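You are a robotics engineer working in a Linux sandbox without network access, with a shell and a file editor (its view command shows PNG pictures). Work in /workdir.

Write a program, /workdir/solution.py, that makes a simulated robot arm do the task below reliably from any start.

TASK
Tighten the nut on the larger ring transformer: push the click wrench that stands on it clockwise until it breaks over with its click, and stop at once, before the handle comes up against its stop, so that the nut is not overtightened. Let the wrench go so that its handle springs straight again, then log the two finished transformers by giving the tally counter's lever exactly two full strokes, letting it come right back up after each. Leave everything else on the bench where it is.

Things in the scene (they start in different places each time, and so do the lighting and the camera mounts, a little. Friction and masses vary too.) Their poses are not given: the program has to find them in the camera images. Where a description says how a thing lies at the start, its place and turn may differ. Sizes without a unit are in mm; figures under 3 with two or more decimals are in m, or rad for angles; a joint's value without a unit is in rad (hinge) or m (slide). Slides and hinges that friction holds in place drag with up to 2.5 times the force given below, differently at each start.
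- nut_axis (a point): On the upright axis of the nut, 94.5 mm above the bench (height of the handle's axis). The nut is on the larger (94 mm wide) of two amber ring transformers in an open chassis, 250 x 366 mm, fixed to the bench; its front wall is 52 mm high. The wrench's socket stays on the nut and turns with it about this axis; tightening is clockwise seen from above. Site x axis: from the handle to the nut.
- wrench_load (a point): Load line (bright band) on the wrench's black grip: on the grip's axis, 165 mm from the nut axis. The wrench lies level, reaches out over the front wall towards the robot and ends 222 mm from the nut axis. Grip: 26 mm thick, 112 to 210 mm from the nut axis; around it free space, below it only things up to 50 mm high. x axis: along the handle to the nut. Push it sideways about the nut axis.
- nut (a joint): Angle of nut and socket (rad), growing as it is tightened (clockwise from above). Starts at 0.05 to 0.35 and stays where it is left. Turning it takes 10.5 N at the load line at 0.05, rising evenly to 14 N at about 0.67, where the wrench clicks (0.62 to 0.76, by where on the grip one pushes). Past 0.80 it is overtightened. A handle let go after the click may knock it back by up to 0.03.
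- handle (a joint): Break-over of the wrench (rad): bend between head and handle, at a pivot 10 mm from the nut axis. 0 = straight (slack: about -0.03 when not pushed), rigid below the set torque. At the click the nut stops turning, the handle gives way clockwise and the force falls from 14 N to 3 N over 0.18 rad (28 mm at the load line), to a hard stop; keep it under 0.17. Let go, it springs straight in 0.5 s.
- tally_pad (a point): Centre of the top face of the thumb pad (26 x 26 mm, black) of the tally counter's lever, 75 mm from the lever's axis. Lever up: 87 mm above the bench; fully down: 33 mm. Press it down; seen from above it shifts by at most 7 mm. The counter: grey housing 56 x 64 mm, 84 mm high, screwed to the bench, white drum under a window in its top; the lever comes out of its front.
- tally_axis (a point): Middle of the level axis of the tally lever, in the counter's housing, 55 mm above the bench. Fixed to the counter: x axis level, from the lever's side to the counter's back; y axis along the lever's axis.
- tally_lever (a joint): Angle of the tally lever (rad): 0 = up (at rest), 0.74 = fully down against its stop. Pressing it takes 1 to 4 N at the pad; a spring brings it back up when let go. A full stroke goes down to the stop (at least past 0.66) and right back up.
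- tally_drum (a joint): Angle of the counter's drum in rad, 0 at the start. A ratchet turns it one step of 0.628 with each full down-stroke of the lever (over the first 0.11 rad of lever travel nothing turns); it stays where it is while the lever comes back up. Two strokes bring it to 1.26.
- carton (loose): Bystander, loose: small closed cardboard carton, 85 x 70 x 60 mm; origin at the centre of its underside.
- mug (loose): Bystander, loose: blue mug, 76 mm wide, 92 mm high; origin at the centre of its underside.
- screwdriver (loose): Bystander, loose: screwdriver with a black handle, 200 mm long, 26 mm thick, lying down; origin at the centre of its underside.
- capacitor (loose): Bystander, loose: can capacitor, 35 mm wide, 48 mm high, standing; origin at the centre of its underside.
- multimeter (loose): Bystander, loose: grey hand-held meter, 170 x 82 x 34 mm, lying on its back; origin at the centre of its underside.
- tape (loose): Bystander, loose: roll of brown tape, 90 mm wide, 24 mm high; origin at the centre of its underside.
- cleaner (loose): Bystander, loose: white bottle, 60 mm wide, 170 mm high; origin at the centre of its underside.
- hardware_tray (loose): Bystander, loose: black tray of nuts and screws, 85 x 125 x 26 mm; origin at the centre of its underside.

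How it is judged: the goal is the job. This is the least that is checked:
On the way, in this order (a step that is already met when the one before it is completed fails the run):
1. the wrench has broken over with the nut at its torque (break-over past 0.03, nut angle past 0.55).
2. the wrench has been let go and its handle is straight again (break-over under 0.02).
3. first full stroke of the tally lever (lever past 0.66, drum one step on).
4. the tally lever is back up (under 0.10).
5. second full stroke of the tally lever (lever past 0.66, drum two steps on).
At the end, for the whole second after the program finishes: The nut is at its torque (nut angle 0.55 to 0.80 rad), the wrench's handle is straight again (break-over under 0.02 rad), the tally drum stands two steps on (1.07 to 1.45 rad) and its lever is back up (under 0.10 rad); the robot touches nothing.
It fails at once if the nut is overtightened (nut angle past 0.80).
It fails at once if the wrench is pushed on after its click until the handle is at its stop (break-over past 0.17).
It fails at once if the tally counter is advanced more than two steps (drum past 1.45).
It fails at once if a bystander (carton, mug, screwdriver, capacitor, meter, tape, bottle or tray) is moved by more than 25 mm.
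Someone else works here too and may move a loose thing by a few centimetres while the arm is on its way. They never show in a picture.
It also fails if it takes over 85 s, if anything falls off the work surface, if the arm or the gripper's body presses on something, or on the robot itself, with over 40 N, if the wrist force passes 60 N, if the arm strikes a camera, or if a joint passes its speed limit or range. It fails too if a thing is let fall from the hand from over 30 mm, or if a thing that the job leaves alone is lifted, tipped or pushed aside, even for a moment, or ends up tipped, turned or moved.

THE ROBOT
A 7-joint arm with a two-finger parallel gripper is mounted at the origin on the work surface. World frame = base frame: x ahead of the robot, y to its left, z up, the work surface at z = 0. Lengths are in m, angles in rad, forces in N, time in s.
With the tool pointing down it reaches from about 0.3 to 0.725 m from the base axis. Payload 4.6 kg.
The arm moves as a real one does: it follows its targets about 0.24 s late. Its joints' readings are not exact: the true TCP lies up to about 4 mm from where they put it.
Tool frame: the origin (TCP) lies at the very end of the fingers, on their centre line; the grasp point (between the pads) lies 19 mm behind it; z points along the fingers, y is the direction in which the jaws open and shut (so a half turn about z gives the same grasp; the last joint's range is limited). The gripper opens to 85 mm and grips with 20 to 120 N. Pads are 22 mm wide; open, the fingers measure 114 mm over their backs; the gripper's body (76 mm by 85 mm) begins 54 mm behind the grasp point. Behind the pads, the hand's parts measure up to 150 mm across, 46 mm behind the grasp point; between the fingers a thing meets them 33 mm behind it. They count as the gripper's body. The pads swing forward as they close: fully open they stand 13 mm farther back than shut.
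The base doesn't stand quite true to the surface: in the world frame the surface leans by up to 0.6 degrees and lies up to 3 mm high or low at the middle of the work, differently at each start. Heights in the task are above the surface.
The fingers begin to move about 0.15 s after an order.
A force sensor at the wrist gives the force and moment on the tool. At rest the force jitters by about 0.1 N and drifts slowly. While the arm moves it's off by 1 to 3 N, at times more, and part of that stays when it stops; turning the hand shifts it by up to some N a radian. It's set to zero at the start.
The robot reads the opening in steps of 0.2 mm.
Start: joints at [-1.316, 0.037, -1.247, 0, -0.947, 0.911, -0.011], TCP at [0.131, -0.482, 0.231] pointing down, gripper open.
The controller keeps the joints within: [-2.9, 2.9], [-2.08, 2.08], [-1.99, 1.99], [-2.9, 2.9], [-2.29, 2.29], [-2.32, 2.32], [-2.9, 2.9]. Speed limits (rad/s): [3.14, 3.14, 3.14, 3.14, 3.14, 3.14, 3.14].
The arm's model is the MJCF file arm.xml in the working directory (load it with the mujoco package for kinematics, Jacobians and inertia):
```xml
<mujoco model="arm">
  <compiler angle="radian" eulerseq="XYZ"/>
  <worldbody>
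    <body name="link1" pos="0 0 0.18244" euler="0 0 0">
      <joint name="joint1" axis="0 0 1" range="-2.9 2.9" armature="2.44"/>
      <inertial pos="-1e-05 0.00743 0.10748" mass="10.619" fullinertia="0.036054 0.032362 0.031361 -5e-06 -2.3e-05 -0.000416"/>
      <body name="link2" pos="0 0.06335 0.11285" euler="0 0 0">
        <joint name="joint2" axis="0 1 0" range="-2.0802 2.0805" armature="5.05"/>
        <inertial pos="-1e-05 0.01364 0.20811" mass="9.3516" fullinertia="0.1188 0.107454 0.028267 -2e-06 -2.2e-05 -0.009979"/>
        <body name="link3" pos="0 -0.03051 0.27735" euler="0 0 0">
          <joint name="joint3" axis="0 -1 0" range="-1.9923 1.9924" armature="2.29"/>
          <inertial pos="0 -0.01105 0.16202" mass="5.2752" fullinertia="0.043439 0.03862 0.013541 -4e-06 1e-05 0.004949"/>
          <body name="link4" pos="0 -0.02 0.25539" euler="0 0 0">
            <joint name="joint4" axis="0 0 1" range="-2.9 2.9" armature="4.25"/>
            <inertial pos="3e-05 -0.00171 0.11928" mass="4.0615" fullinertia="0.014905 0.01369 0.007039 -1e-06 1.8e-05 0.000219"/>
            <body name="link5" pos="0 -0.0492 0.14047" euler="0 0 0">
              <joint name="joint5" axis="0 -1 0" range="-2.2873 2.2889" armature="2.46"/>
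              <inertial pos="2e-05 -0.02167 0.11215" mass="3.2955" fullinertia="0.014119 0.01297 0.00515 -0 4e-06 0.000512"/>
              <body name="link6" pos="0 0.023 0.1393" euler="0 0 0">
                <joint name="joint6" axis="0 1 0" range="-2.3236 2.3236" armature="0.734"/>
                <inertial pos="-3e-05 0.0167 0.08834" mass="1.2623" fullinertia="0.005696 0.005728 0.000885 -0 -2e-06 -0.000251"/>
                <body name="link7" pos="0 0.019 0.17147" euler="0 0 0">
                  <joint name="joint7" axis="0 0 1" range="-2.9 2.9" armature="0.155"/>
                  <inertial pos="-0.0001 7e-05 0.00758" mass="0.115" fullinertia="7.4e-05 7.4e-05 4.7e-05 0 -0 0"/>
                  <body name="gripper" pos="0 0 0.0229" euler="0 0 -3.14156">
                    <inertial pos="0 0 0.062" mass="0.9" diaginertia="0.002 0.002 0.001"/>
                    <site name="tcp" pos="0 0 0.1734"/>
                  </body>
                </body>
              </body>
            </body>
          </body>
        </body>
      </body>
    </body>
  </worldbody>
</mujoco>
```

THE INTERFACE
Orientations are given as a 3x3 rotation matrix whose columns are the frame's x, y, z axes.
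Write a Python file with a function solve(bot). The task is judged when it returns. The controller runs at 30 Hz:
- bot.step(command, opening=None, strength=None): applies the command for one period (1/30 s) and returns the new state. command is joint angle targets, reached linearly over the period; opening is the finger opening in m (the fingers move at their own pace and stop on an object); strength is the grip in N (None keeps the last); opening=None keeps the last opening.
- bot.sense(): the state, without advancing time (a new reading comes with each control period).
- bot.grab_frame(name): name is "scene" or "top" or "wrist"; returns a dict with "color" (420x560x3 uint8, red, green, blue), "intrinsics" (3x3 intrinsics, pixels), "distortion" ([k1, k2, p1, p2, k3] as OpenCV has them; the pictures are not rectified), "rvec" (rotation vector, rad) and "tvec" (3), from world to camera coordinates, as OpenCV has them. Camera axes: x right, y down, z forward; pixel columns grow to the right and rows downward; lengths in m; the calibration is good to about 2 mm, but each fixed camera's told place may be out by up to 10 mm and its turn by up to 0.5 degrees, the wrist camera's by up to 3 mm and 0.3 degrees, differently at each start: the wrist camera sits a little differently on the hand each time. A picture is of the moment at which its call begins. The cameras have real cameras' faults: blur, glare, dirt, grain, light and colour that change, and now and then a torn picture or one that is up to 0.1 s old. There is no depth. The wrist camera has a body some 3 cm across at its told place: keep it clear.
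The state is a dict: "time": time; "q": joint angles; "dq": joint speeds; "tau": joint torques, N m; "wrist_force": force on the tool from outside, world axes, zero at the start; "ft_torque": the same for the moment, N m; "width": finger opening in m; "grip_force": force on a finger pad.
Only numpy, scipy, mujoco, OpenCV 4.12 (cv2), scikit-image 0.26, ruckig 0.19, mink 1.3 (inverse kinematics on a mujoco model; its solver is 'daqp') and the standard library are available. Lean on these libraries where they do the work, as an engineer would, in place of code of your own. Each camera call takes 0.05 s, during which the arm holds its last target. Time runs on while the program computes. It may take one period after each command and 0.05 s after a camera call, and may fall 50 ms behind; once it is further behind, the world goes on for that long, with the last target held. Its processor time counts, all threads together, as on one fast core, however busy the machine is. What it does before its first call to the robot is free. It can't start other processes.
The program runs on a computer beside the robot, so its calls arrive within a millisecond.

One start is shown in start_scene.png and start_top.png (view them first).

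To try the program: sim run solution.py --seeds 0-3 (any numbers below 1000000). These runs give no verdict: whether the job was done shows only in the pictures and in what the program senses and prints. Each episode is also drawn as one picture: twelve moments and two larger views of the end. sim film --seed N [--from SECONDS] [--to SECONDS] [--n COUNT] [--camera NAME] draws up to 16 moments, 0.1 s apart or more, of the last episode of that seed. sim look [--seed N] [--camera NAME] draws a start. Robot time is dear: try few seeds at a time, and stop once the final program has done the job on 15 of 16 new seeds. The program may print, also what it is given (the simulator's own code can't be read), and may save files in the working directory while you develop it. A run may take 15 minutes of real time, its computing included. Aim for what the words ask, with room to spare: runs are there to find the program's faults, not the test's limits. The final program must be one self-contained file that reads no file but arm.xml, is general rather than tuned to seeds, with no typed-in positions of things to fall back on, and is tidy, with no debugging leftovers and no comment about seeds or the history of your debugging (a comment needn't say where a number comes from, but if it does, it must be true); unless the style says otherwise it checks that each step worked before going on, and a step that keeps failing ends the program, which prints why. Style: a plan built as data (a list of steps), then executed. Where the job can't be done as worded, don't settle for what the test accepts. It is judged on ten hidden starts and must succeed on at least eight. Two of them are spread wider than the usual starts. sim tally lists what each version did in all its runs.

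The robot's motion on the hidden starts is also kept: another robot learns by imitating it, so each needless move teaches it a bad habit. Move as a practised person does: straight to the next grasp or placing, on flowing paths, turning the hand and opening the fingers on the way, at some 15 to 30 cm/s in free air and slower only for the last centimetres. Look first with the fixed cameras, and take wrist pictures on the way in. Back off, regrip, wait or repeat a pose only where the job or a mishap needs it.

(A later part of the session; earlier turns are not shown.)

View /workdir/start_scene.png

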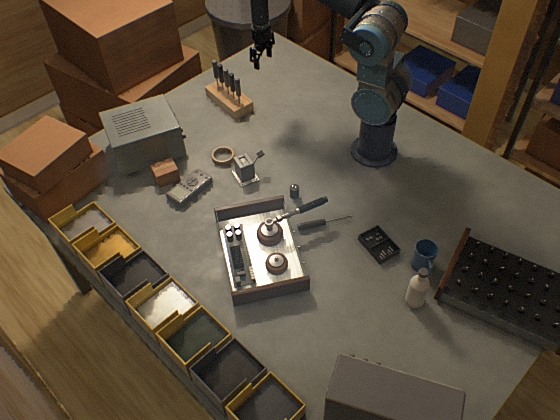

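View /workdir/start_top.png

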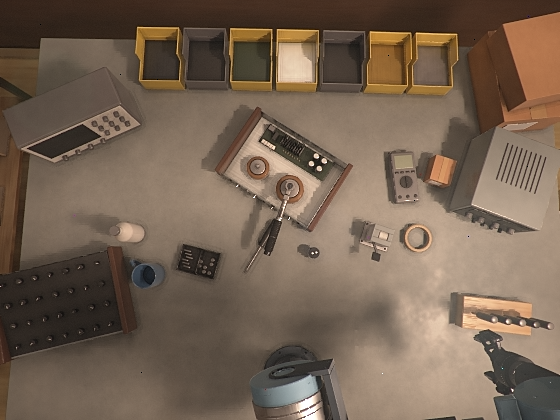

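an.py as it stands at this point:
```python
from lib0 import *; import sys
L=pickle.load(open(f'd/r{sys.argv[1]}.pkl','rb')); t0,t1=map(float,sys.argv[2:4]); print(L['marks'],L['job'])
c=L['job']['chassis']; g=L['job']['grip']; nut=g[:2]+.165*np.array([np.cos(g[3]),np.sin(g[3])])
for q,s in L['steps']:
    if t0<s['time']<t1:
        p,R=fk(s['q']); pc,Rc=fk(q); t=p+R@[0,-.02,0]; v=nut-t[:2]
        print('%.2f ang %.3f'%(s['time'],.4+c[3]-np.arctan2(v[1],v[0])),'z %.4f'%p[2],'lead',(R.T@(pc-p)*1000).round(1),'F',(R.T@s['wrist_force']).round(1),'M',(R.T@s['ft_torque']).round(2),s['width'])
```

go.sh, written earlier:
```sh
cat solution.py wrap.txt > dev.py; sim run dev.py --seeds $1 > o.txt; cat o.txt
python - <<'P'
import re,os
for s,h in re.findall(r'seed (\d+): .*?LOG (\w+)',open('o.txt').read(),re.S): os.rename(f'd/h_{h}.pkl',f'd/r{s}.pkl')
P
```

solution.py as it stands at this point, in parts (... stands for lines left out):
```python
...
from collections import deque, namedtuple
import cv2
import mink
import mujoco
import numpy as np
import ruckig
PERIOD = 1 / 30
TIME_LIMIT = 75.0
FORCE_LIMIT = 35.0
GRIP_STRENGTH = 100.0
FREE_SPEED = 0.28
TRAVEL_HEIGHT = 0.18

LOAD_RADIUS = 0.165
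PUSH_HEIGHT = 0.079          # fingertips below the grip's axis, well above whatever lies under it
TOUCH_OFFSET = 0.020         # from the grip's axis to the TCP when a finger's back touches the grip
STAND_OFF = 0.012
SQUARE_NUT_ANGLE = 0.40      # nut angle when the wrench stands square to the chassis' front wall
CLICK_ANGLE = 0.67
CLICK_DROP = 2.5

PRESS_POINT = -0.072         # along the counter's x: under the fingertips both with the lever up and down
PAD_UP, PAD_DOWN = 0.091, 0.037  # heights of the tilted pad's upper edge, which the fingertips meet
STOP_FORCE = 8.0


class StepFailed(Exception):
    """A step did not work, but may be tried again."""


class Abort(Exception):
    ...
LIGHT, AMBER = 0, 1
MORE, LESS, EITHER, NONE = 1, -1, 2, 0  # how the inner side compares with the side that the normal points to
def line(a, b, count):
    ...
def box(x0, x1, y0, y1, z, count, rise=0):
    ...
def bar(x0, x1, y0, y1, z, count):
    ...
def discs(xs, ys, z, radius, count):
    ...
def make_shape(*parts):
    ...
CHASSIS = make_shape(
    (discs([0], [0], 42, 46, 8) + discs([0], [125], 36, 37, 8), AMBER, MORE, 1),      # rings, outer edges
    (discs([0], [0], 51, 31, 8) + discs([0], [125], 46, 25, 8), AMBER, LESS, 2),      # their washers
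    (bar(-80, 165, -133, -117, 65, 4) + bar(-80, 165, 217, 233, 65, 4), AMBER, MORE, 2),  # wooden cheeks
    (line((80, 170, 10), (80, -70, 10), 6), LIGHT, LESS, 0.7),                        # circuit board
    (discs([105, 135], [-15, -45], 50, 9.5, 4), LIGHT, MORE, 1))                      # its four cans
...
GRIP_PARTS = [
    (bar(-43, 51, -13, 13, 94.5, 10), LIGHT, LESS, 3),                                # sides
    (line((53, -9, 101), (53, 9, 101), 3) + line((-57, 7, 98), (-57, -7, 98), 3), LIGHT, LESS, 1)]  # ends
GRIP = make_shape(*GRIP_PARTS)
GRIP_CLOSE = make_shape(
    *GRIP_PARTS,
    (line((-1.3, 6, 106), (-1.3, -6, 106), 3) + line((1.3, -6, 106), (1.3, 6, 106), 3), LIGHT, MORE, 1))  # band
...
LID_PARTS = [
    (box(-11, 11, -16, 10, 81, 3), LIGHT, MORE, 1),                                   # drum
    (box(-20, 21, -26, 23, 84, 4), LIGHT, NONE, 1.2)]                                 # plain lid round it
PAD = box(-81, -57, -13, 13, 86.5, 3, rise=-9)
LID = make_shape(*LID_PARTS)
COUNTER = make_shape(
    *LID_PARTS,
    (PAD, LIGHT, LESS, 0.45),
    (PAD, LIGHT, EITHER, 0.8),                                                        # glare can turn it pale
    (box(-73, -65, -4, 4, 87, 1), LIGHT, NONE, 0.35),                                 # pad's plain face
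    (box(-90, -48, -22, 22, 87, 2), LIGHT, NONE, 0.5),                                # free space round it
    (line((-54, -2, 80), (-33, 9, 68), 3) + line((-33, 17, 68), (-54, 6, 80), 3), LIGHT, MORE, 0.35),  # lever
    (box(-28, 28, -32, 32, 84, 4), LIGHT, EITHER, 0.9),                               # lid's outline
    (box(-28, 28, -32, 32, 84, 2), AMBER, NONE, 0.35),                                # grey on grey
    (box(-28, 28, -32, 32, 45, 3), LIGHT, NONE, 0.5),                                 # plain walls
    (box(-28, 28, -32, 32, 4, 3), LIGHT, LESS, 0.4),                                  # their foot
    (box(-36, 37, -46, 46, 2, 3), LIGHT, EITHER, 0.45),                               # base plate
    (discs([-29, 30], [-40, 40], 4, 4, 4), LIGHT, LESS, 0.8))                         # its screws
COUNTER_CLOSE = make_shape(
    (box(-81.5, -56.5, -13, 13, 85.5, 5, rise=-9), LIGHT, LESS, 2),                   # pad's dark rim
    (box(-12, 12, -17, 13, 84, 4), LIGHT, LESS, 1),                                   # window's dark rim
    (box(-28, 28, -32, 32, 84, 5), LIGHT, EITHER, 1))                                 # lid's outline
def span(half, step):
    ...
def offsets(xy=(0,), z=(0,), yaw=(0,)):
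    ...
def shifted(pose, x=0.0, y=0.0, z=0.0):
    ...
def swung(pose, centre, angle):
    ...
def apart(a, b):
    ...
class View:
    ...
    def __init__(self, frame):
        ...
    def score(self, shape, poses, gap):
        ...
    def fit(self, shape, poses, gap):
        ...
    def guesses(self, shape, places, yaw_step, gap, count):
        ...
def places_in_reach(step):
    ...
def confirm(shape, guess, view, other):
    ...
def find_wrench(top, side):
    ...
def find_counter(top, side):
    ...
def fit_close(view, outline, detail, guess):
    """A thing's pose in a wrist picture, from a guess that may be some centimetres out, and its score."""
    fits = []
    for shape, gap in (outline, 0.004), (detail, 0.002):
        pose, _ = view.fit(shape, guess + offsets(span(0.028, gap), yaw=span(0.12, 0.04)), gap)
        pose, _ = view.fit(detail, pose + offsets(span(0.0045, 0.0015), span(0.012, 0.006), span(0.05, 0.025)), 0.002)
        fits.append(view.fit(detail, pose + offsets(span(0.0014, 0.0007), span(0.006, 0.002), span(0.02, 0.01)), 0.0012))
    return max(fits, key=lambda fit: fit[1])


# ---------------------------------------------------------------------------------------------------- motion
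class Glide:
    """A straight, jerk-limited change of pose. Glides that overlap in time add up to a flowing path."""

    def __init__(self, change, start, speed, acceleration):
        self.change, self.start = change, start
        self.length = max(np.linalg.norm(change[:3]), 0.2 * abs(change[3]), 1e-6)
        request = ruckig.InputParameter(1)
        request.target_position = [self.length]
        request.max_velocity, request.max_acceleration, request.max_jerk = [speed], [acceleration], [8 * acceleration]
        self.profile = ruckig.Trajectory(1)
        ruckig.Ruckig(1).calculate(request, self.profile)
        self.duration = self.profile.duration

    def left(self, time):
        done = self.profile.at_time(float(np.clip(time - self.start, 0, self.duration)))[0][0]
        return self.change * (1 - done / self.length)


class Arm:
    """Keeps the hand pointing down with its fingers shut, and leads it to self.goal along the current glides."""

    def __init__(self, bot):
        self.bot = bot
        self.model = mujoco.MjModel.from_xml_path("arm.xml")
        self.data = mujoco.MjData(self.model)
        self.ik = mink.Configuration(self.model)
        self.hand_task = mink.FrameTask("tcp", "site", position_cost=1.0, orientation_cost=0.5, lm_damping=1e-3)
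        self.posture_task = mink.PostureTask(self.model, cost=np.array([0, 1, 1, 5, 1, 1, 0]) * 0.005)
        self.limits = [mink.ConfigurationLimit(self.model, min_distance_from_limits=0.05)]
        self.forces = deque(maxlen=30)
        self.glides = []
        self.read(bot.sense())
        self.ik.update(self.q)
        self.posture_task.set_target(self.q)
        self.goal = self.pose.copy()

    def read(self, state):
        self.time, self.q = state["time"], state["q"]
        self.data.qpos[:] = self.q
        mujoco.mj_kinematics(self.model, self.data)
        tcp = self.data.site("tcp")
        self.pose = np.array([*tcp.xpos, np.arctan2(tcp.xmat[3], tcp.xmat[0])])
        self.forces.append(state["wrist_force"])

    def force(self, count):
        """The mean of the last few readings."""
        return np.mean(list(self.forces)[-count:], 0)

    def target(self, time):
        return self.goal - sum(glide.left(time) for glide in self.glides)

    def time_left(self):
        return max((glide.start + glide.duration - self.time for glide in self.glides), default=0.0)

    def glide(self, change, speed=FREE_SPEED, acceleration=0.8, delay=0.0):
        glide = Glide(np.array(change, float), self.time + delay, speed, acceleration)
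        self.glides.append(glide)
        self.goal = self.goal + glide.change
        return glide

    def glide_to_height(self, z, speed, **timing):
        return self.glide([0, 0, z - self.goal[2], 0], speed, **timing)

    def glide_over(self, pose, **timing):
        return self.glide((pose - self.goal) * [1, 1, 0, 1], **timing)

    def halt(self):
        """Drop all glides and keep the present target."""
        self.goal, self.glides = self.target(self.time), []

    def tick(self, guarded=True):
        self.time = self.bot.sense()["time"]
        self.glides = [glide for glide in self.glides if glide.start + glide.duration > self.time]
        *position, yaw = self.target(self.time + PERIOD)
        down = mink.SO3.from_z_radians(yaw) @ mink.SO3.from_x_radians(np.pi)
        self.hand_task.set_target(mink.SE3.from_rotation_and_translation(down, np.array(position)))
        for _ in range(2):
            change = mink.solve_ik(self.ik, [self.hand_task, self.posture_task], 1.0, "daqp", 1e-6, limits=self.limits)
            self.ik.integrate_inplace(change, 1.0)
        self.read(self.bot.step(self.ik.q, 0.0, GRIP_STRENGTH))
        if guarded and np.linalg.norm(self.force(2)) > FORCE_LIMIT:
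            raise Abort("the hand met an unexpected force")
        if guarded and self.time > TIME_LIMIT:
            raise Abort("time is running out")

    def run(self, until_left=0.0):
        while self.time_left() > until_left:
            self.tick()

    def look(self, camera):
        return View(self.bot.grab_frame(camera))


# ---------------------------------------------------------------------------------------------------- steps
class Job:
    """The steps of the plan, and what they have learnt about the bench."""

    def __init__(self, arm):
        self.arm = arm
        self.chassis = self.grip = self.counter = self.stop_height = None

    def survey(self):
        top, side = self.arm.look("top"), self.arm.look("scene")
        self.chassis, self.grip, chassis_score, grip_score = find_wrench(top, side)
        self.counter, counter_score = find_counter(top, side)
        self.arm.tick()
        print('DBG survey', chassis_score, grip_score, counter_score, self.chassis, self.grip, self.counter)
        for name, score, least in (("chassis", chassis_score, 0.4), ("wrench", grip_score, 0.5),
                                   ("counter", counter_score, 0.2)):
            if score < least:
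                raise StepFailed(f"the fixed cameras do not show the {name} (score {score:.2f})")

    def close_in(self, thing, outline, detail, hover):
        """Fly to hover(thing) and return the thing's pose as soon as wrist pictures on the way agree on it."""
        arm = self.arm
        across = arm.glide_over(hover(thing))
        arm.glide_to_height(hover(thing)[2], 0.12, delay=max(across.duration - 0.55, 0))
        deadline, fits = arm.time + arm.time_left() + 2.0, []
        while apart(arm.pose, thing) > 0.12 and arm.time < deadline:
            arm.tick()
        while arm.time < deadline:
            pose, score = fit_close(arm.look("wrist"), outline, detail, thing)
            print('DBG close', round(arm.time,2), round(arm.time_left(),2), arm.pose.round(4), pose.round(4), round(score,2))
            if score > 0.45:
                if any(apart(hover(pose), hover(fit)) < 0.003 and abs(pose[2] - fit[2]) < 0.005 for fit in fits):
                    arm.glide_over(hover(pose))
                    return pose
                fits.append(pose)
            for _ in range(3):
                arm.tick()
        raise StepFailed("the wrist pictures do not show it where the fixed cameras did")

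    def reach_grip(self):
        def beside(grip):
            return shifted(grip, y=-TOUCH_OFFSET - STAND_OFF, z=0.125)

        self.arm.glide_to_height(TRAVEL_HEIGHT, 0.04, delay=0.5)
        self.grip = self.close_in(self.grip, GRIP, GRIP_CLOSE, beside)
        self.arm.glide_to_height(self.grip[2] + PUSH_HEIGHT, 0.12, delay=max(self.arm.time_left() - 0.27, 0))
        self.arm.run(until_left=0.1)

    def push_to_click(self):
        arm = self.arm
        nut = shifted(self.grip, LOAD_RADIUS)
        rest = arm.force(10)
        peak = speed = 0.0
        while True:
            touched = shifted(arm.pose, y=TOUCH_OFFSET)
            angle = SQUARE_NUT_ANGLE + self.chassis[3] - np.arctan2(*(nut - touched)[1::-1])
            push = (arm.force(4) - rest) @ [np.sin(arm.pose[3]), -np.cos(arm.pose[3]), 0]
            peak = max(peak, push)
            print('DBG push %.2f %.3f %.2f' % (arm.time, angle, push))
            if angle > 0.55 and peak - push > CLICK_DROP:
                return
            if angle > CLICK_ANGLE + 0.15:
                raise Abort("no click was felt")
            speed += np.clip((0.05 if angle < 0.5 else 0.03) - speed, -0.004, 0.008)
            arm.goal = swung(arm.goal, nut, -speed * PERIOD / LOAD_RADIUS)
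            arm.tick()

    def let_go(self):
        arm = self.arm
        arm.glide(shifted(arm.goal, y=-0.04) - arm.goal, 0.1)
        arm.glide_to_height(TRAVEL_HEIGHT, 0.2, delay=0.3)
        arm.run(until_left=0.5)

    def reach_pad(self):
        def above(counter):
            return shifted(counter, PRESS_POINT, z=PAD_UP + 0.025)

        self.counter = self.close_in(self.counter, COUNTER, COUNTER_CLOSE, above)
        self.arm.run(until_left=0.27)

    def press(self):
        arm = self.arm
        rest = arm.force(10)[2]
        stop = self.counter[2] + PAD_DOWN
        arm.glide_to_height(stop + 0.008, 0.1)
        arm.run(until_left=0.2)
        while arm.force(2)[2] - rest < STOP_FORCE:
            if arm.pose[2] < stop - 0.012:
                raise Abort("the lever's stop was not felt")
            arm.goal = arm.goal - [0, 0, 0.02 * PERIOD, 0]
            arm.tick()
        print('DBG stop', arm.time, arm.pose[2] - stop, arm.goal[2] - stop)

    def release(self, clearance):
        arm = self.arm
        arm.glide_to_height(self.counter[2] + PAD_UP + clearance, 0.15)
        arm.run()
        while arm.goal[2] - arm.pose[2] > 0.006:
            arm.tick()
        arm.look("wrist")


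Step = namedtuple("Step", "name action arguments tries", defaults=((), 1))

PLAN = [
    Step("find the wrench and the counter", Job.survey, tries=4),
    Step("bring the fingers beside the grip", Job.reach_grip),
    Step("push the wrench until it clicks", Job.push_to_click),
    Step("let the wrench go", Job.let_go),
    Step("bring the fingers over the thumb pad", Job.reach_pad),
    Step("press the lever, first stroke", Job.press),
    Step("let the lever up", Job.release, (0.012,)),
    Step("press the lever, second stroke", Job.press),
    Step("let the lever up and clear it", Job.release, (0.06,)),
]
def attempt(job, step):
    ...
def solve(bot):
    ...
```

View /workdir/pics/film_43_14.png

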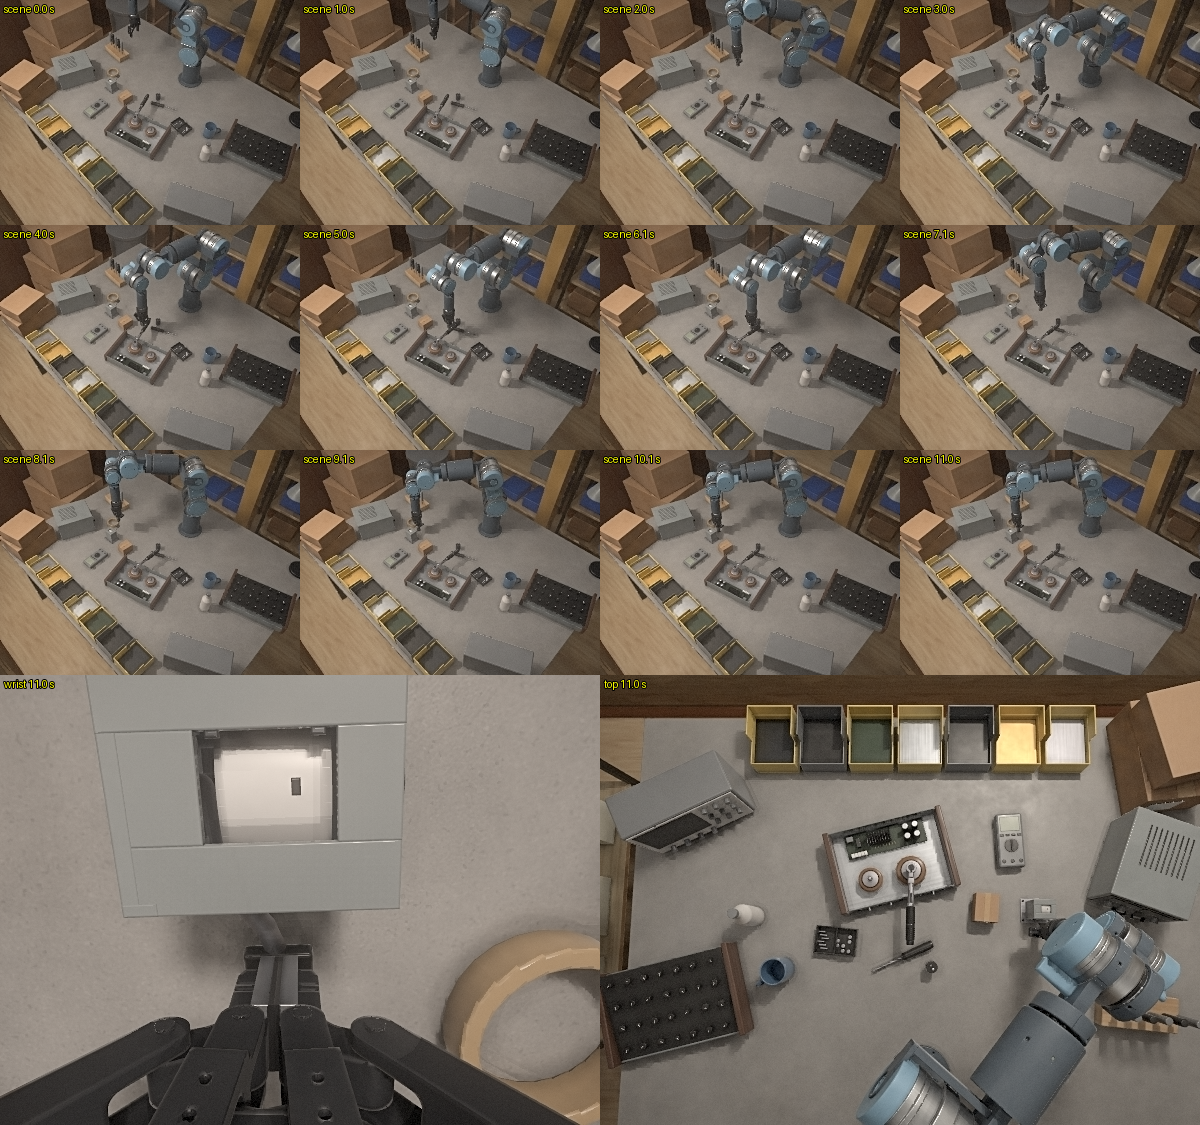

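```bash
cd /workdir; python - <<'E'
s=open('solution.py').read()
s=s.replace("TOUCH_OFFSET = 0.020 ","TOUCH_OFFSET = 0.026 ").replace("CLICK_DROP = 2.5","CLICK_DROP = 1.5\nFINGER_ARM = 0.185           # from the force sensor to where the finger meets the grip")
s=s.replace("PAD_UP, PAD_DOWN = 0.091, 0.037  # heights of the tilted pad's upper edge, which the fingertips meet\nSTOP_FORCE = 8.0","PAD_UP, PAD_DOWN = 0.090, 0.034  # heights of the fingertips on the pad\nSTOP_JUMP = 4.0")
s=s.replace('''        self.forces.append(state["wrist_force"])
''','''        self.forces.append(state["wrist_force"])
        # The moment about the hand's x axis gives the sideways force on the fingers with far less noise.
        self.pushes.append(-state["ft_torque"] @ tcp.xmat[::3] / FINGER_ARM)
''').replace("self.forces = deque(maxlen=30)","self.forces, self.pushes = deque(maxlen=10), deque(maxlen=10)")
a=s.index("    def push_to_click"); b=s.index("    def reach_pad")
s=s[:a]+'''    def push_to_click(self):
        arm = self.arm
        nut = shifted(self.grip, LOAD_RADIUS)
        rest = np.median(arm.pushes)
        peak = speed = 0.0
        while True:
            touched = shifted(arm.pose, y=TOUCH_OFFSET)
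            angle = SQUARE_NUT_ANGLE + self.chassis[3] - np.arctan2(*(nut - touched)[1::-1])
            push = arm.pushes[-1] - rest
            peak = max(peak, push)
            if angle > 0.58 and peak - push > CLICK_DROP:
                print('DBG click %.2f %.3f %.2f' % (arm.time, angle, peak))
                return
            if angle > CLICK_ANGLE + 0.15:
                raise Abort("no click was felt")
            speed += np.clip((0.06 if angle < 0.52 else 0.035) - speed, -0.004, 0.008)
            arm.goal = swung(arm.goal, nut, -speed * PERIOD / LOAD_RADIUS)
            arm.tick()

    def let_go(self):
        arm = self.arm
        arm.glide(swung(arm.goal, shifted(self.grip, LOAD_RADIUS), 0.24) - arm.goal, 0.1)
        arm.glide_to_height(TRAVEL_HEIGHT, 0.2, delay=0.35)
        arm.run(until_left=0.6)

'''+s[b:]
a=s.index("    def press"); b=s.index("Step = namedtuple")
s=s[:a]+'''    def press(self, doubt):
        arm = self.arm
        stop = self.stop_height or self.counter[2] + PAD_DOWN
        arm.glide_to_height(stop + doubt, 0.11)
        while True:
            if arm.time_left() < 0.1:
                arm.goal = arm.goal - [0, 0, 0.011 * PERIOD, 0]
            arm.tick()
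            upward = np.array(arm.forces)[:, 2]
            if arm.pose[2] < stop + 0.008 and upward[-1] - np.median(upward[:-2]) > STOP_JUMP:
                break
            if arm.pose[2] < stop - 0.012:
                raise Abort("the lever's stop was not felt")
        print('DBG stop', arm.time, arm.pose[2] - stop, arm.goal[2] - stop)
        self.stop_height = arm.pose[2]
        arm.halt()
        arm.goal[2] = self.stop_height

    def release(self, clearance):
        arm = self.arm
        arm.glide_to_height(self.stop_height + PAD_UP - PAD_DOWN + clearance, 0.15)
        arm.run()
        while arm.goal[2] - arm.pose[2] > 0.008:
            arm.tick()
        arm.look("wrist")


'''+s[b:]
s=s.replace('first stroke", Job.press)','first stroke", Job.press, (0.004,))').replace('second stroke", Job.press)','second stroke", Job.press, (0.0015,))')
open('solution.py','w').write(s)
E
bash go.sh 3-4; python an.py 4 4.5 14 | cut -c1-110
```

```text
seed 3: ran (14.09 s, 0.28 s of it while the program computed)
  peaks (forces smoothed over 0.04 s; joint_speed as a share of its limit): {'wrist_N': 29.21, 'joint_speed': 0.21}
  printed:
    DBG survey 0.723859374202899 0.9579071998596193 0.49918839075032945 [0.66943692 0.06818642 0.         0.22518938] [ 0.52767711 -0.01624792  0.          0.53718938] [ 0.47928417 -0.17526421  0.          0.065452  ]
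    DBG close 2.67 0.54 [ 0.4799 -0.1201  0.1802  0.2398] [ 0.5066 -0.0193 -0.0035  0.5677] 0.88
    DBG close 2.83 0.39 [ 0.5066 -0.092   0.1759  0.3577] [ 0.5264 -0.0118  0.0049  0.5656] 0.97
    DBG close 2.98 0.24 [ 0.5277 -0.0692  0.1638  0.4527] [ 0.526  -0.0112  0.0028  0.5459] 0.99
    DBG click 6.03 0.715 13.76
    DBG close 7.49 0.74 [ 0.4622 -0.0614  0.179   0.0378] [ 0.4775 -0.1711 -0.005   0.0575] 0.83
    DBG close 7.64 0.59 [ 0.4462 -0.0971  0.1802  0.0453] [ 0.4766 -0.1723 -0.0069  0.0571] 0.87
    DBG stop 9.425 0.0021497900711279216 -0.0015000000000000152
    DBG stop 11.5417 -5.235167009420838e-05 -0.0036333333333333495
    Done: the nut is tightened to the click and two strokes are logged.
    LOG 149231
seed 4: ran (10.62 s, 0.26 s of it while the program computed)
  peaks (forces smoothed over 0.04 s; joint_speed as a share of its limit): {'wrist_N': 39.4, 'joint_speed': 0.35}
  printed:
    DBG survey 0.6904251539885109 0.8910745382308961 0.4107603054602169 [ 0.59794089  0.12670203  0.         -0.34956755] [ 0.43668952  0.1616734   0.         -0.21356755] [ 0.48517119 -0.12652394  0.         -0.02912154]
    DBG close 2.99 0.47 [ 0.3945  0.0518  0.1787 -0.3404] [ 0.4465  0.1616  0.0023 -0.1403] 0.88
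    DBG close 3.14 0.32 [ 0.4101  0.0845  0.1711 -0.2821] [ 0.4464  0.161   0.0033 -0.1671] 0.99
    DBG click 5.83 0.701 12.97
    DBG close 7.69 0.63 [ 0.4267 -0.0257  0.1804 -0.1942] [ 0.5005 -0.1229 -0.001  -0.0317] 0.71
    DBG close 7.84 0.48 [ 0.4217 -0.0641  0.1767 -0.1311] [ 0.4999 -0.123  -0.0027 -0.0288] 0.74
    DBG stop 9.2583 0.0059428202353567425 0.0006999999999999854
    Stopped: could not let the lever up: the hand met an unexpected force.
    LOG f8bb7b
seed 3 drawn, picture: /workdir/pics/film_45_3.png
seed 4 drawn, picture: /workdir/pics/film_45_4.png
2 run
[('find the wrench and the counter', 0.0), ('bring the fingers beside the grip', 0.3917), ('push the wrench un
4.53 ang 0.241 z 0.0815 lead [ -2.5 -15.8  -1. ] F [ 1.1 11.2 -2.3] M [-2.08  0.12 -0.04] -0.0
4.56 ang 0.253 z 0.0814 lead [ -2.5 -15.8  -1. ] F [ 0.3 10.6 -1.5] M [-2.09  0.1  -0.06] -0.0
4.59 ang 0.265 z 0.0814 lead [ -2.5 -15.9  -1. ] F [ 1.  11.2 -2.2] M [-2.11  0.13 -0.06] -0.0
4.62 ang 0.277 z 0.0814 lead [ -2.6 -15.9  -1. ] F [ 1.3 11.6 -2.5] M [-2.12  0.13 -0.05] -0.0
4.66 ang 0.289 z 0.0814 lead [ -2.6 -16.   -1. ] F [ 2.2 11.1 -2.2] M [-2.13  0.15 -0.06] -0.0
4.69 ang 0.300 z 0.0814 lead [ -2.6 -16.   -1.1] F [ 1.9 12.1 -2.9] M [-2.14  0.16 -0.05] -0.0
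4.72 ang 0.312 z 0.0814 lead [ -2.6 -16.1  -1.1] F [ 2.  12.  -2.4] M [-2.15  0.17 -0.05] -0.0
4.76 ang 0.324 z 0.0813 lead [ -2.6 -16.1  -1.1] F [ 2.  12.7 -3.5] M [-2.16  0.18 -0.04] -0.0
4.79 ang 0.336 z 0.0813 lead [ -2.6 -16.1  -1.1] F [ 2.  13.2 -4.2] M [-2.17  0.21 -0.04] -0.0
4.83 ang 0.348 z 0.0813 lead [ -2.7 -16.1  -1.1] F [ 2.2 12.1 -4.1] M [-2.19  0.22 -0.04] -0.0
4.86 ang 0.360 z 0.0813 lead [ -2.7 -16.2  -1.1] F [ 1.8 11.1 -4.2] M [-2.21  0.23 -0.04] -0.0
4.89 ang 0.372 z 0.0813 lead [ -2.7 -16.2  -1.1] F [ 1.9 11.3 -3.2] M [-2.2   0.25 -0.03] -0.0
4.92 ang 0.384 z 0.0813 lead [ -2.7 -16.2  -1.1] F [ 1.5 12.2 -3. ] M [-2.21  0.26 -0.04] -0.0
4.96 ang 0.396 z 0.0813 lead [ -2.7 -16.2  -1.2] F [ 1.  12.8 -2.6] M [-2.22  0.29 -0.04] -0.0
4.99 ang 0.408 z 0.0813 lead [ -2.7 -16.3  -1.2] F [ 2.1 12.6 -2.5] M [-2.22  0.31 -0.03] -0.0
5.03 ang 0.420 z 0.0813 lead [ -2.8 -16.3  -1.2] F [ 1.8 12.2 -2.5] M [-2.25  0.32 -0.03] -0.0
5.06 ang 0.432 z 0.0812 lead [ -2.8 -16.3  -1.2] F [ 1.2 11.6 -1.9] M [-2.25  0.35 -0.04] -0.0
5.09 ang 0.444 z 0.0812 lead [ -2.8 -16.4  -1.2] F [ 1.6 11.5 -2.5] M [-2.26  0.35 -0.04] -0.0
5.12 ang 0.456 z 0.0812 lead [ -2.8 -16.4  -1.2] F [ 2.3 12.2 -1.8] M [-2.26  0.37 -0.02] -0.0
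5.16 ang 0.468 z 0.0812 lead [ -2.8 -16.4  -1.2] F [ 2.2 12.2 -2.3] M [-2.27  0.39 -0.03] -0.0
5.19 ang 0.480 z 0.0812 lead [ -2.8 -16.4  -1.2] F [ 2.1 13.  -2.1] M [-2.29  0.42 -0.02] -0.0
5.22 ang 0.491 z 0.0812 lead [ -2.9 -16.5  -1.2] F [ 3.1 12.5 -1.8] M [-2.3   0.44 -0.03] -0.0
5.26 ang 0.503 z 0.0812 lead [ -2.9 -16.4  -1.3] F [ 3.7 12.8 -2.5] M [-2.32  0.45 -0.02] -0.0
5.29 ang 0.515 z 0.0812 lead [ -2.8 -16.1  -1.3] F [ 2.6 12.7 -3.2] M [-2.32  0.45 -0.02] -0.0
5.33 ang 0.527 z 0.0812 lead [ -2.8 -15.7  -1.3] F [ 2.8 13.2 -2.8] M [-2.33  0.49 -0.02] -0.0
5.36 ang 0.539 z 0.0811 lead [ -2.8 -15.3  -1.3] F [ 1.9 13.1 -2.4] M [-2.35  0.48 -0.03] -0.0
5.39 ang 0.551 z 0.0811 lead [ -2.7 -14.7  -1.3] F [ 2.5 13.7 -2.7] M [-2.34  0.5  -0.03] -0.0
5.42 ang 0.562 z 0.0811 lead [ -2.6 -14.   -1.3] F [ 2.9 13.5 -2. ] M [-2.34  0.53 -0.01] -0.0
5.46 ang 0.572 z 0.0811 lead [ -2.5 -13.4  -1.3] F [ 3.3 13.8 -2. ] M [-2.35  0.56 -0.02] -0.0
5.49 ang 0.583 z 0.0811 lead [ -2.4 -12.9  -1.3] F [ 4.  13.  -1.9] M [-2.37  0.59 -0.03] -0.0
5.53 ang 0.592 z 0.0811 lead [ -2.4 -12.5  -1.3] F [ 3.7 13.1 -1.4] M [-2.38  0.63 -0.01] -0.0
5.56 ang 0.601 z 0.0811 lead [ -2.3 -12.1  -1.3] F [ 4.1 12.8 -2.4] M [-2.38  0.66 -0.03] -0.0
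5.59 ang 0.610 z 0.0811 lead [ -2.3 -11.8  -1.4] F [ 4.2 12.3 -2.7] M [-2.39  0.7  -0.02] -0.0
5.62 ang 0.619 z 0.0811 lead [ -2.2 -11.6  -1.4] F [ 4.1 13.1 -2.4] M [-2.38  0.73  0.  ] -0.0
5.66 ang 0.627 z 0.0811 lead [ -2.2 -11.4  -1.4] F [ 3.8 12.7 -2.6] M [-2.38  0.73  0.01] -0.0
5.69 ang 0.634 z 0.0810 lead [ -2.2 -11.3  -1.4] F [ 4.8 13.2 -2.9] M [-2.39  0.73 -0.  ] -0.0
5.72 ang 0.642 z 0.0810 lead [ -2.2 -11.2  -1.4] F [ 4.6 12.9 -3.3] M [-2.3   0.71  0.01] -0.0
5.76 ang 0.650 z 0.0810 lead [ -2.2 -11.1  -1.4] F [ 4.3 12.1 -3.2] M [-2.22  0.64 -0.02] -0.0
5.79 ang 0.658 z 0.0811 lead [ -2.2 -11.   -1.4] F [ 3.5 12.  -3.2] M [-2.15  0.59 -0.  ] -0.0
5.83 ang 0.665 z 0.0811 lead [ -2.2 -10.9  -1.4] F [ 3.3 12.1 -2.4] M [-2.08  0.54 -0.02] -0.0
5.86 ang 0.673 z 0.0811 lead [-2.  -9.6 -1.3] F [ 2.9 11.8 -2.1] M [-2.    0.5  -0.01] -0.0
5.89 ang 0.680 z 0.0811 lead [-1.7 -8.1 -1.3] F [ 2.7 11.2 -2. ] M [-1.92  0.43 -0.02] -0.0
5.92 ang 0.688 z 0.0811 lead [-1.3 -6.3 -1.3] F [ 2.5 10.8 -1.8] M [-1.82  0.38 -0.01] -0.0
5.96 ang 0.694 z 0.0811 lead [-0.7 -4.1 -1.3] F [ 1.9  9.9 -1.9] M [-1.74  0.32 -0.01] -0.0
5.99 ang 0.699 z 0.0811 lead [ 0.1 -1.5 -1.2] F [ 2.1  9.3 -2.2] M [-1.66  0.3  -0.03] -0.0
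6.03 ang 0.702 z 0.0811 lead [ 1.   1.3 -1.2] F [ 1.6  8.8 -2. ] M [-1.59  0.24 -0.02] -0.0
6.06 ang 0.703 z 0.0811 lead [ 1.9  4.1 -1.2] F [ 1.   8.1 -1.7] M [-1.55  0.15 -0.03] -0.0
6.09 ang 0.703 z 0.0812 lead [ 2.8  6.8 -1.2] F [ 1.   8.4 -1.4] M [-1.58  0.18 -0.02] -0.0
6.12 ang 0.702 z 0.0813 lead [ 3.5  9.2 -1. ] F [ 0.6  8.4 -0.8] M [-1.52  0.09 -0.03] -0.0
6.16 ang 0.697 z 0.0815 lead [ 4.1 11.1 -0.9] F [0.2 8.6 0.1] M [-1.58 -0.03 -0.04] -0.0
6.19 ang 0.690 z 0.0815 lead [ 4.5 12.6 -0.8] F [-1.5  8.9 -1.1] M [-1.65 -0.19 -0.05] -0.0
6.22 ang 0.680 z 0.0815 lead [ 4.8 13.7 -1. ] F [-0.8  8.4 -1.1] M [-1.74 -0.2  -0.06] -0.0
6.26 ang 0.668 z 0.0814 lead [ 5.1 14.4 -1.5] F [-1.4 10.1 -1.3] M [-1.87 -0.25 -0.07] -0.0
6.29 ang 0.654 z 0.0814 lead [ 5.2 15.  -2.6] F [-2.2 11.6 -1.7] M [-2.   -0.31 -0.08] -0.0
6.33 ang 0.640 z 0.0814 lead [ 5.2 15.4 -4.4] F [-2.4 12.1 -0.9] M [-2.16 -0.32 -0.08] -0.0
6.36 ang 0.625 z 0.0815 lead [ 5.1 15.6 -7.1] F [-2.2 13.3 -0.6] M [-2.3  -0.25 -0.07] -0.0
6.39 ang 0.610 z 0.0818 lead [  4.8  15.7 -10.5] F [-1.2  8.1  0.3] M [-1.44 -0.37 -0.06] -0.0
6.42 ang 0.598 z 0.0825 lead [  4.2  15.6 -14.4] F [-1.6  2.7  3.7] M [-0.51 -0.28 -0.04] -0.0
6.46 ang 0.588 z 0.0838 lead [  3.3  15.2 -18.5] F [0.1 0.5 1.5] M [ 0.02 -0.01  0.01] -0.0
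6.49 ang 0.577 z 0.0856 lead [  2.5  14.1 -22.8] F [-0.1 -0.3  0.7] M [0.   0.01 0.  ] -0.0
6.53 ang 0.566 z 0.0878 lead [  1.8  12.7 -27.1] F [ 0.9 -0.7  0.9] M [0.01 0.01 0.01] 0.0
6.56 ang 0.554 z 0.0906 lead [  1.5  11.4 -31. ] F [ 0.7 -1.1  0.3] M [-0.01  0.01  0.  ] 0.0
6.59 ang 0.541 z 0.0937 lead [  1.9  10.6 -34.5] F [-0.7  0.5  1.4] M [-0.01  0.   -0.  ] 0.0
6.62 ang 0.529 z 0.0973 lead [  2.8  10.7 -37.6] F [-0.1 -0.3  1. ] M [-0.02 -0.   -0.  ] 0.0
6.66 ang 0.519 z 0.1016 lead [  4.   12.  -39.9] F [0.1 0.9 0.4] M [-0.01 -0.02  0.  ] 0.0
6.69 ang 0.511 z 0.1065 lead [  5.3  14.3 -41.6] F [0.2 0.3 1.1] M [ 0.01  0.01 -0.01] 0.0
6.72 ang 0.501 z 0.1120 lead [  6.9  17.3 -42.6] F [-1.8 -1.1  0.7] M [0.01 0.   0.  ] 0.0
6.76 ang 0.490 z 0.1178 lead [  8.7  20.9 -42.8] F [-1.1 -0.9  1.5] M [ 0.03 -0.   -0.  ] 0.0
6.79 ang 0.477 z 0.1239 lead [ 10.5  25.  -42.1] F [-1.  -0.7  2.1] M [ 0.04 -0.01  0.01] 0.0
6.83 ang 0.462 z 0.1300 lead [ 12.4  29.6 -40.4] F [-0.6 -1.1  0.3] M [ 0.04 -0.02  0.01] 0.0
6.86 ang 0.442 z 0.1361 lead [ 14.2  34.4 -37.9] F [-0.8 -1.2  0. ] M [ 0.05 -0.    0.01] 0.0
6.89 ang 0.419 z 0.1420 lead [ 15.9  39.  -34.7] F [-0.3 -2.3 -0.6] M [ 0.03 -0.    0.  ] 0.0
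6.92 ang 0.390 z 0.1477 lead [ 17.3  43.3 -30.8] F [ 0.4 -3.1 -1.5] M [ 0.05 -0.02  0.  ] 0.0
6.96 ang 0.357 z 0.1530 lead [ 18.2  47.1 -26.5] F [ 1.3 -1.3 -1.4] M [ 0.04 -0.01 -0.01] 0.0
6.99 ang 0.320 z 0.1579 lead [ 18.8  50.2 -22. ] F [ 2.1 -2.2 -0.9] M [ 0.04 -0.01  0.  ] 0.0
7.03 ang 0.277 z 0.1621 lead [ 19.1  52.9 -17.9] F [ 0.5 -1.3 -1. ] M [ 0.04  0.01 -0.01] 0.0
7.06 ang 0.232 z 0.1661 lead [ 18.9  55.1 -14. ] F [ 0.1  0.6 -1.1] M [ 0.03 -0.02 -0.01] 0.0
7.09 ang 0.183 z 0.1694 lead [ 18.5  57.  -10.6] F [0.2 0.1 0.4] M [ 0.01  0.01 -0.  ] 0.0
7.12 ang 0.132 z 0.1721 lead [17.9 58.5 -8. ] F [1.2 0.5 1.3] M [0.02 0.   0.02] 0.0
7.16 ang 0.079 z 0.1742 lead [17.3 59.6 -5.9] F [0.5 0.9 0.4] M [ 0.04  0.02 -0.01] 0.0
7.19 ang 0.025 z 0.1757 lead [16.7 60.4 -4.3] F [1.  0.5 0.3] M [0.03 0.   0.01] 0.0
7.22 ang -0.029 z 0.1769 lead [16.2 61.  -3.1] F [-0.2  0.9  0.3] M [ 0.01 -0.    0.  ] 0.0
7.26 ang -0.082 z 0.1778 lead [15.5 61.5 -2.2] F [-0.6 -0.5 -0.3] M [0.   0.02 0.01] 0.0
7.29 ang -0.134 z 0.1785 lead [14.7 62.  -1.5] F [ 1.6 -0.5 -1.1] M [ 0.02  0.   -0.  ] 0.0
7.33 ang -0.185 z 0.1791 lead [13.8 62.5 -1. ] F [ 2.2 -1.  -1.4] M [0.01 0.01 0.  ] 0.0
7.36 ang -0.234 z 0.1795 lead [12.8 62.8 -0.5] F [ 1.3  0.2 -0.4] M [-0.    0.01  0.02] 0.0
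7.39 ang -0.281 z 0.1798 lead [11.9 63.1 -0.2] F [ 0.6  0.6 -0.2] M [0.01 0.01 0.  ] 0.0
7.42 ang -0.327 z 0.1800 lead [10.9 63.4 -0. ] F [ 0.4 -1.3 -0.1] M [ 0.01  0.02 -0.01] 0.0
7.46 ang -0.370 z 0.1802 lead [10.  63.7  0.2] F [-0.2 -1.1 -1.2] M [0.   0.01 0.  ] 0.0
7.49 ang -0.410 z 0.1803 lead [ 9.  63.9  0.3] F [-0.4  0.4 -1.6] M [ 0.02 -0.02  0.  ] 0.0
7.53 ang -0.449 z 0.1804 lead [ 8.  64.1  0.4] F [ 0.8  0.  -0.7] M [0.01 0.   0.01] 0.0
7.56 ang -0.486 z 0.1805 lead [ 7.  64.2  0.6] F [ 0.9 -0.5 -1.2] M [-0.01  0.01 -0.  ] 0.0
7.59 ang -0.521 z 0.1805 lead [ 6.  64.4  1.2] F [-0.6  0.6 -1.9] M [-0.    0.01 -0.02] 0.0
7.62 ang -0.553 z 0.1805 lead [ 5.  64.4  2.5] F [ 0.1 -1.2 -1. ] M [ 0.01 -0.    0.01] 0.0
7.66 ang -0.584 z 0.1805 lead [ 3.9 64.1  4.4] F [ 0.6 -2.4 -1. ] M [ 0.    0.02 -0.01] 0.0
7.69 ang -0.613 z 0.1804 lead [ 2.9 63.2  7.1] F [ 0.9 -1.2 -1.9] M [-0.    0.01  0.01] 0.0
7.78 ang -0.677 z 0.1790 lead [ 0.3 57.7 15. ] F [ 2.1  2.3 -1. ] M [-0.06  0.01 -0.  ] 0.0
7.81 ang -0.697 z 0.1780 lead [-0.3 55.  18.1] F [2.  0.4 0.8] M [ 0.    0.02 -0.  ] 0.0
7.84 ang -0.715 z 0.1767 lead [-0.7 51.5 20.8] F [ 0.2  0.2 -0.8] M [ 0.01 -0.   -0.  ] 0.0
7.92 ang -0.758 z 0.1710 lead [-1.5 39.3 25.1] F [ 0.6 -1.2  0.5] M [-0.03  0.   -0.01] 0.0
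7.96 ang -0.772 z 0.1684 lead [-0.7 33.8 26.4] F [-0.3 -1.6 -0.5] M [-0.03  0.01 -0.  ] 0.0
7.99 ang -0.783 z 0.1655 lead [ 0.9 28.  27.5] F [-0.4 -1.4  0.1] M [-0.03  0.01 -0.  ] 0.0
8.03 ang -0.794 z 0.1621 lead [ 2.9 22.3 28.2] F [-0.1  0.2 -1.1] M [-0.05 -0.   -0.01] 0.0
8.06 ang -0.803 z 0.1585 lead [ 5.  17.  28.5] F [ 0.9  1.1 -0.4] M [-0.05 -0.01 -0.  ] 0.0
8.09 ang -0.811 z 0.1546 lead [ 7.  12.6 28.6] F [-0.2  2.2  1.1] M [-0.05 -0.01 -0.  ] 0.0
8.12 ang -0.818 z 0.1507 lead [ 8.4  9.  28.6] F [0.4 1.2 0.3] M [-0.03 -0.01 -0.01] 0.0
8.16 ang -0.825 z 0.1468 lead [ 9.1  6.3 28.3] F [ 0.9  2.6 -0.5] M [-0.04 -0.01 -0.  ] 0.0
8.19 ang -0.831 z 0.1427 lead [ 8.8  4.3 28. ] F [ 0.1  2.4 -0. ] M [-0.01 -0.01  0.01] 0.0
8.22 ang -0.837 z 0.1387 lead [ 7.8  3.  27.6] F [ 0.9  0.7 -0.5] M [-0.03  0.01 -0.01] 0.0
8.26 ang -0.843 z 0.1346 lead [ 6.5  2.1 27.2] F [ 1.  -0.3 -0.8] M [-0.03  0.01  0.  ] 0.0
8.29 ang -0.847 z 0.1306 lead [ 5.2  1.5 26.8] F [ 0.8 -0.3 -0.6] M [ 0.    0.02 -0.  ] 0.0
8.32 ang -0.851 z 0.1266 lead [ 4.1  1.1 26.5] F [ 0.7 -0.6  0. ] M [-0.01  0.01 -0.01] 0.0
8.36 ang -0.854 z 0.1227 lead [ 3.2  0.8 26.2] F [ 0.1 -1.  -0.1] M [-0.01  0.01 -0.01] 0.0
8.39 ang -0.856 z 0.1188 lead [ 2.4  0.6 26. ] F [-1.  -0.5  0.4] M [-0.01  0.02 -0.01] 0.0
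8.43 ang -0.858 z 0.1150 lead [ 1.9  0.5 25.9] F [-1.1  0.1  0.2] M [ 0.01  0.02 -0.  ] 0.0
8.46 ang -0.859 z 0.1112 lead [ 1.4  0.5 25.7] F [-0.8 -0.6 -0.2] M [ 0.01  0.01 -0.01] 0.0
8.49 ang -0.860 z 0.1074 lead [ 1.   0.4 25.6] F [-0.6 -0.7  0.1] M [-0.01 -0.    0.01] 0.0
8.53 ang -0.861 z 0.1037 lead [ 0.8  0.3 25.6] F [-1.3  0.7  0.6] M [ 0.    0.02 -0.01] 0.0
8.56 ang -0.862 z 0.1000 lead [ 0.5  0.2 25.5] F [-0.9  0.1  0.5] M [-0.    0.   -0.01] 0.0
8.59 ang -0.863 z 0.0962 lead [ 0.4  0.2 25.5] F [-0.2  1.   0.7] M [ 0.01  0.01 -0.02] 0.0
8.62 ang -0.863 z 0.0925 lead [ 0.2  0.1 25.4] F [-0.1  0.8 -0.1] M [-0.01 -0.02 -0.02] 0.0
8.66 ang -0.863 z 0.0889 lead [ 0.1  0.1 25.4] F [ 0.6  0.4 -1.6] M [-0.01 -0.1  -0.01] 0.0
8.69 ang -0.864 z 0.0852 lead [ 0.1  0.1 25.4] F [ 0.4 -0.2 -0.8] M [-0.02 -0.12  0.  ] 0.0
8.72 ang -0.864 z 0.0815 lead [ 0.1  0.  25.4] F [-0.8 -0.8 -2.6] M [ 0.03 -0.29  0.01] -0.0
8.76 ang -0.864 z 0.0778 lead [ 0.1  0.  25.4] F [-1.2 -0.7 -2.5] M [-0.02 -0.4  -0.01] -0.0
8.79 ang -0.864 z 0.0742 lead [ 0.1  0.  25.4] F [-1.5 -0.4 -3.5] M [-0.01 -0.44  0.  ] -0.0
8.82 ang -0.864 z 0.0705 lead [ 0.1  0.  25.3] F [-1.7 -0.8 -3. ] M [-0.02 -0.47 -0.  ] -0.0
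8.86 ang -0.864 z 0.0668 lead [ 0.1 -0.  24.8] F [-2.6 -0.1 -3.2] M [ 0.   -0.53  0.  ] -0.0
8.89 ang -0.864 z 0.0631 lead [ 0.1 -0.  23.9] F [-2.1 -0.8 -3.4] M [ 0.   -0.56  0.  ] -0.0
8.93 ang -0.864 z 0.0594 lead [ 0.2 -0.  22.2] F [-3.1 -0.9 -4.2] M [-0.02 -0.73 -0.  ] -0.0
8.96 ang -0.863 z 0.0558 lead [ 0.2 -0.  19.8] F [-2.1 -0.2 -3.9] M [-0.05 -0.68 -0.01] -0.0
8.99 ang -0.864 z 0.0524 lead [ 0.2 -0.  17.3] F [-2.1  0.  -3.2] M [ 0.  -0.5  0. ] -0.0
9.03 ang -0.864 z 0.0493 lead [-0.  -0.1 14.7] F [-1.3 -0.7 -3.4] M [ 0.11 -0.26 -0.02] -0.0
9.06 ang -0.865 z 0.0466 lead [-0.3 -0.1 12.4] F [-0.  -0.9 -4.5] M [ 0.17  0.02 -0.02] -0.0
9.09 ang -0.866 z 0.0443 lead [-0.6 -0.1 10.4] F [ 1.6 -0.5 -5.1] M [ 0.18  0.3  -0.  ] -0.0
9.12 ang -0.867 z 0.0424 lead [-0.9 -0.1  8.8] F [ 2.9 -0.4 -5.5] M [ 0.2   0.56 -0.01] -0.0
9.16 ang -0.867 z 0.0408 lead [-1.1 -0.1  7.6] F [ 2.8 -0.6 -5.2] M [0.13 0.52 0.01] -0.0
9.19 ang -0.867 z 0.0394 lead [-1.1 -0.1  6.6] F [ 2.1 -0.2 -5. ] M [ 0.01  0.51 -0.01] -0.0
9.22 ang -0.867 z 0.0382 lead [-1.  -0.1  5.7] F [ 3.1  0.7 -5. ] M [-0.05  0.47 -0.  ] -0.0
9.26 ang -0.867 z 0.0373 lead [-1.1 -0.1  5.2] F [  2.9  -0.  -20.8] M [0.04 0.65 0.01] -0.0
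9.29 ang -0.868 z 0.0369 lead [-1.2 -0.1 -0.5] F [ -3.2  -1.5 -32.7] M [ 0.3  -0.48 -0.03] -0.0
9.32 ang -0.868 z 0.0367 lead [-1.3 -0.2 -0.9] F [ -5.1  -1.9 -39.4] M [ 0.39 -0.75 -0.02] -0.0
```

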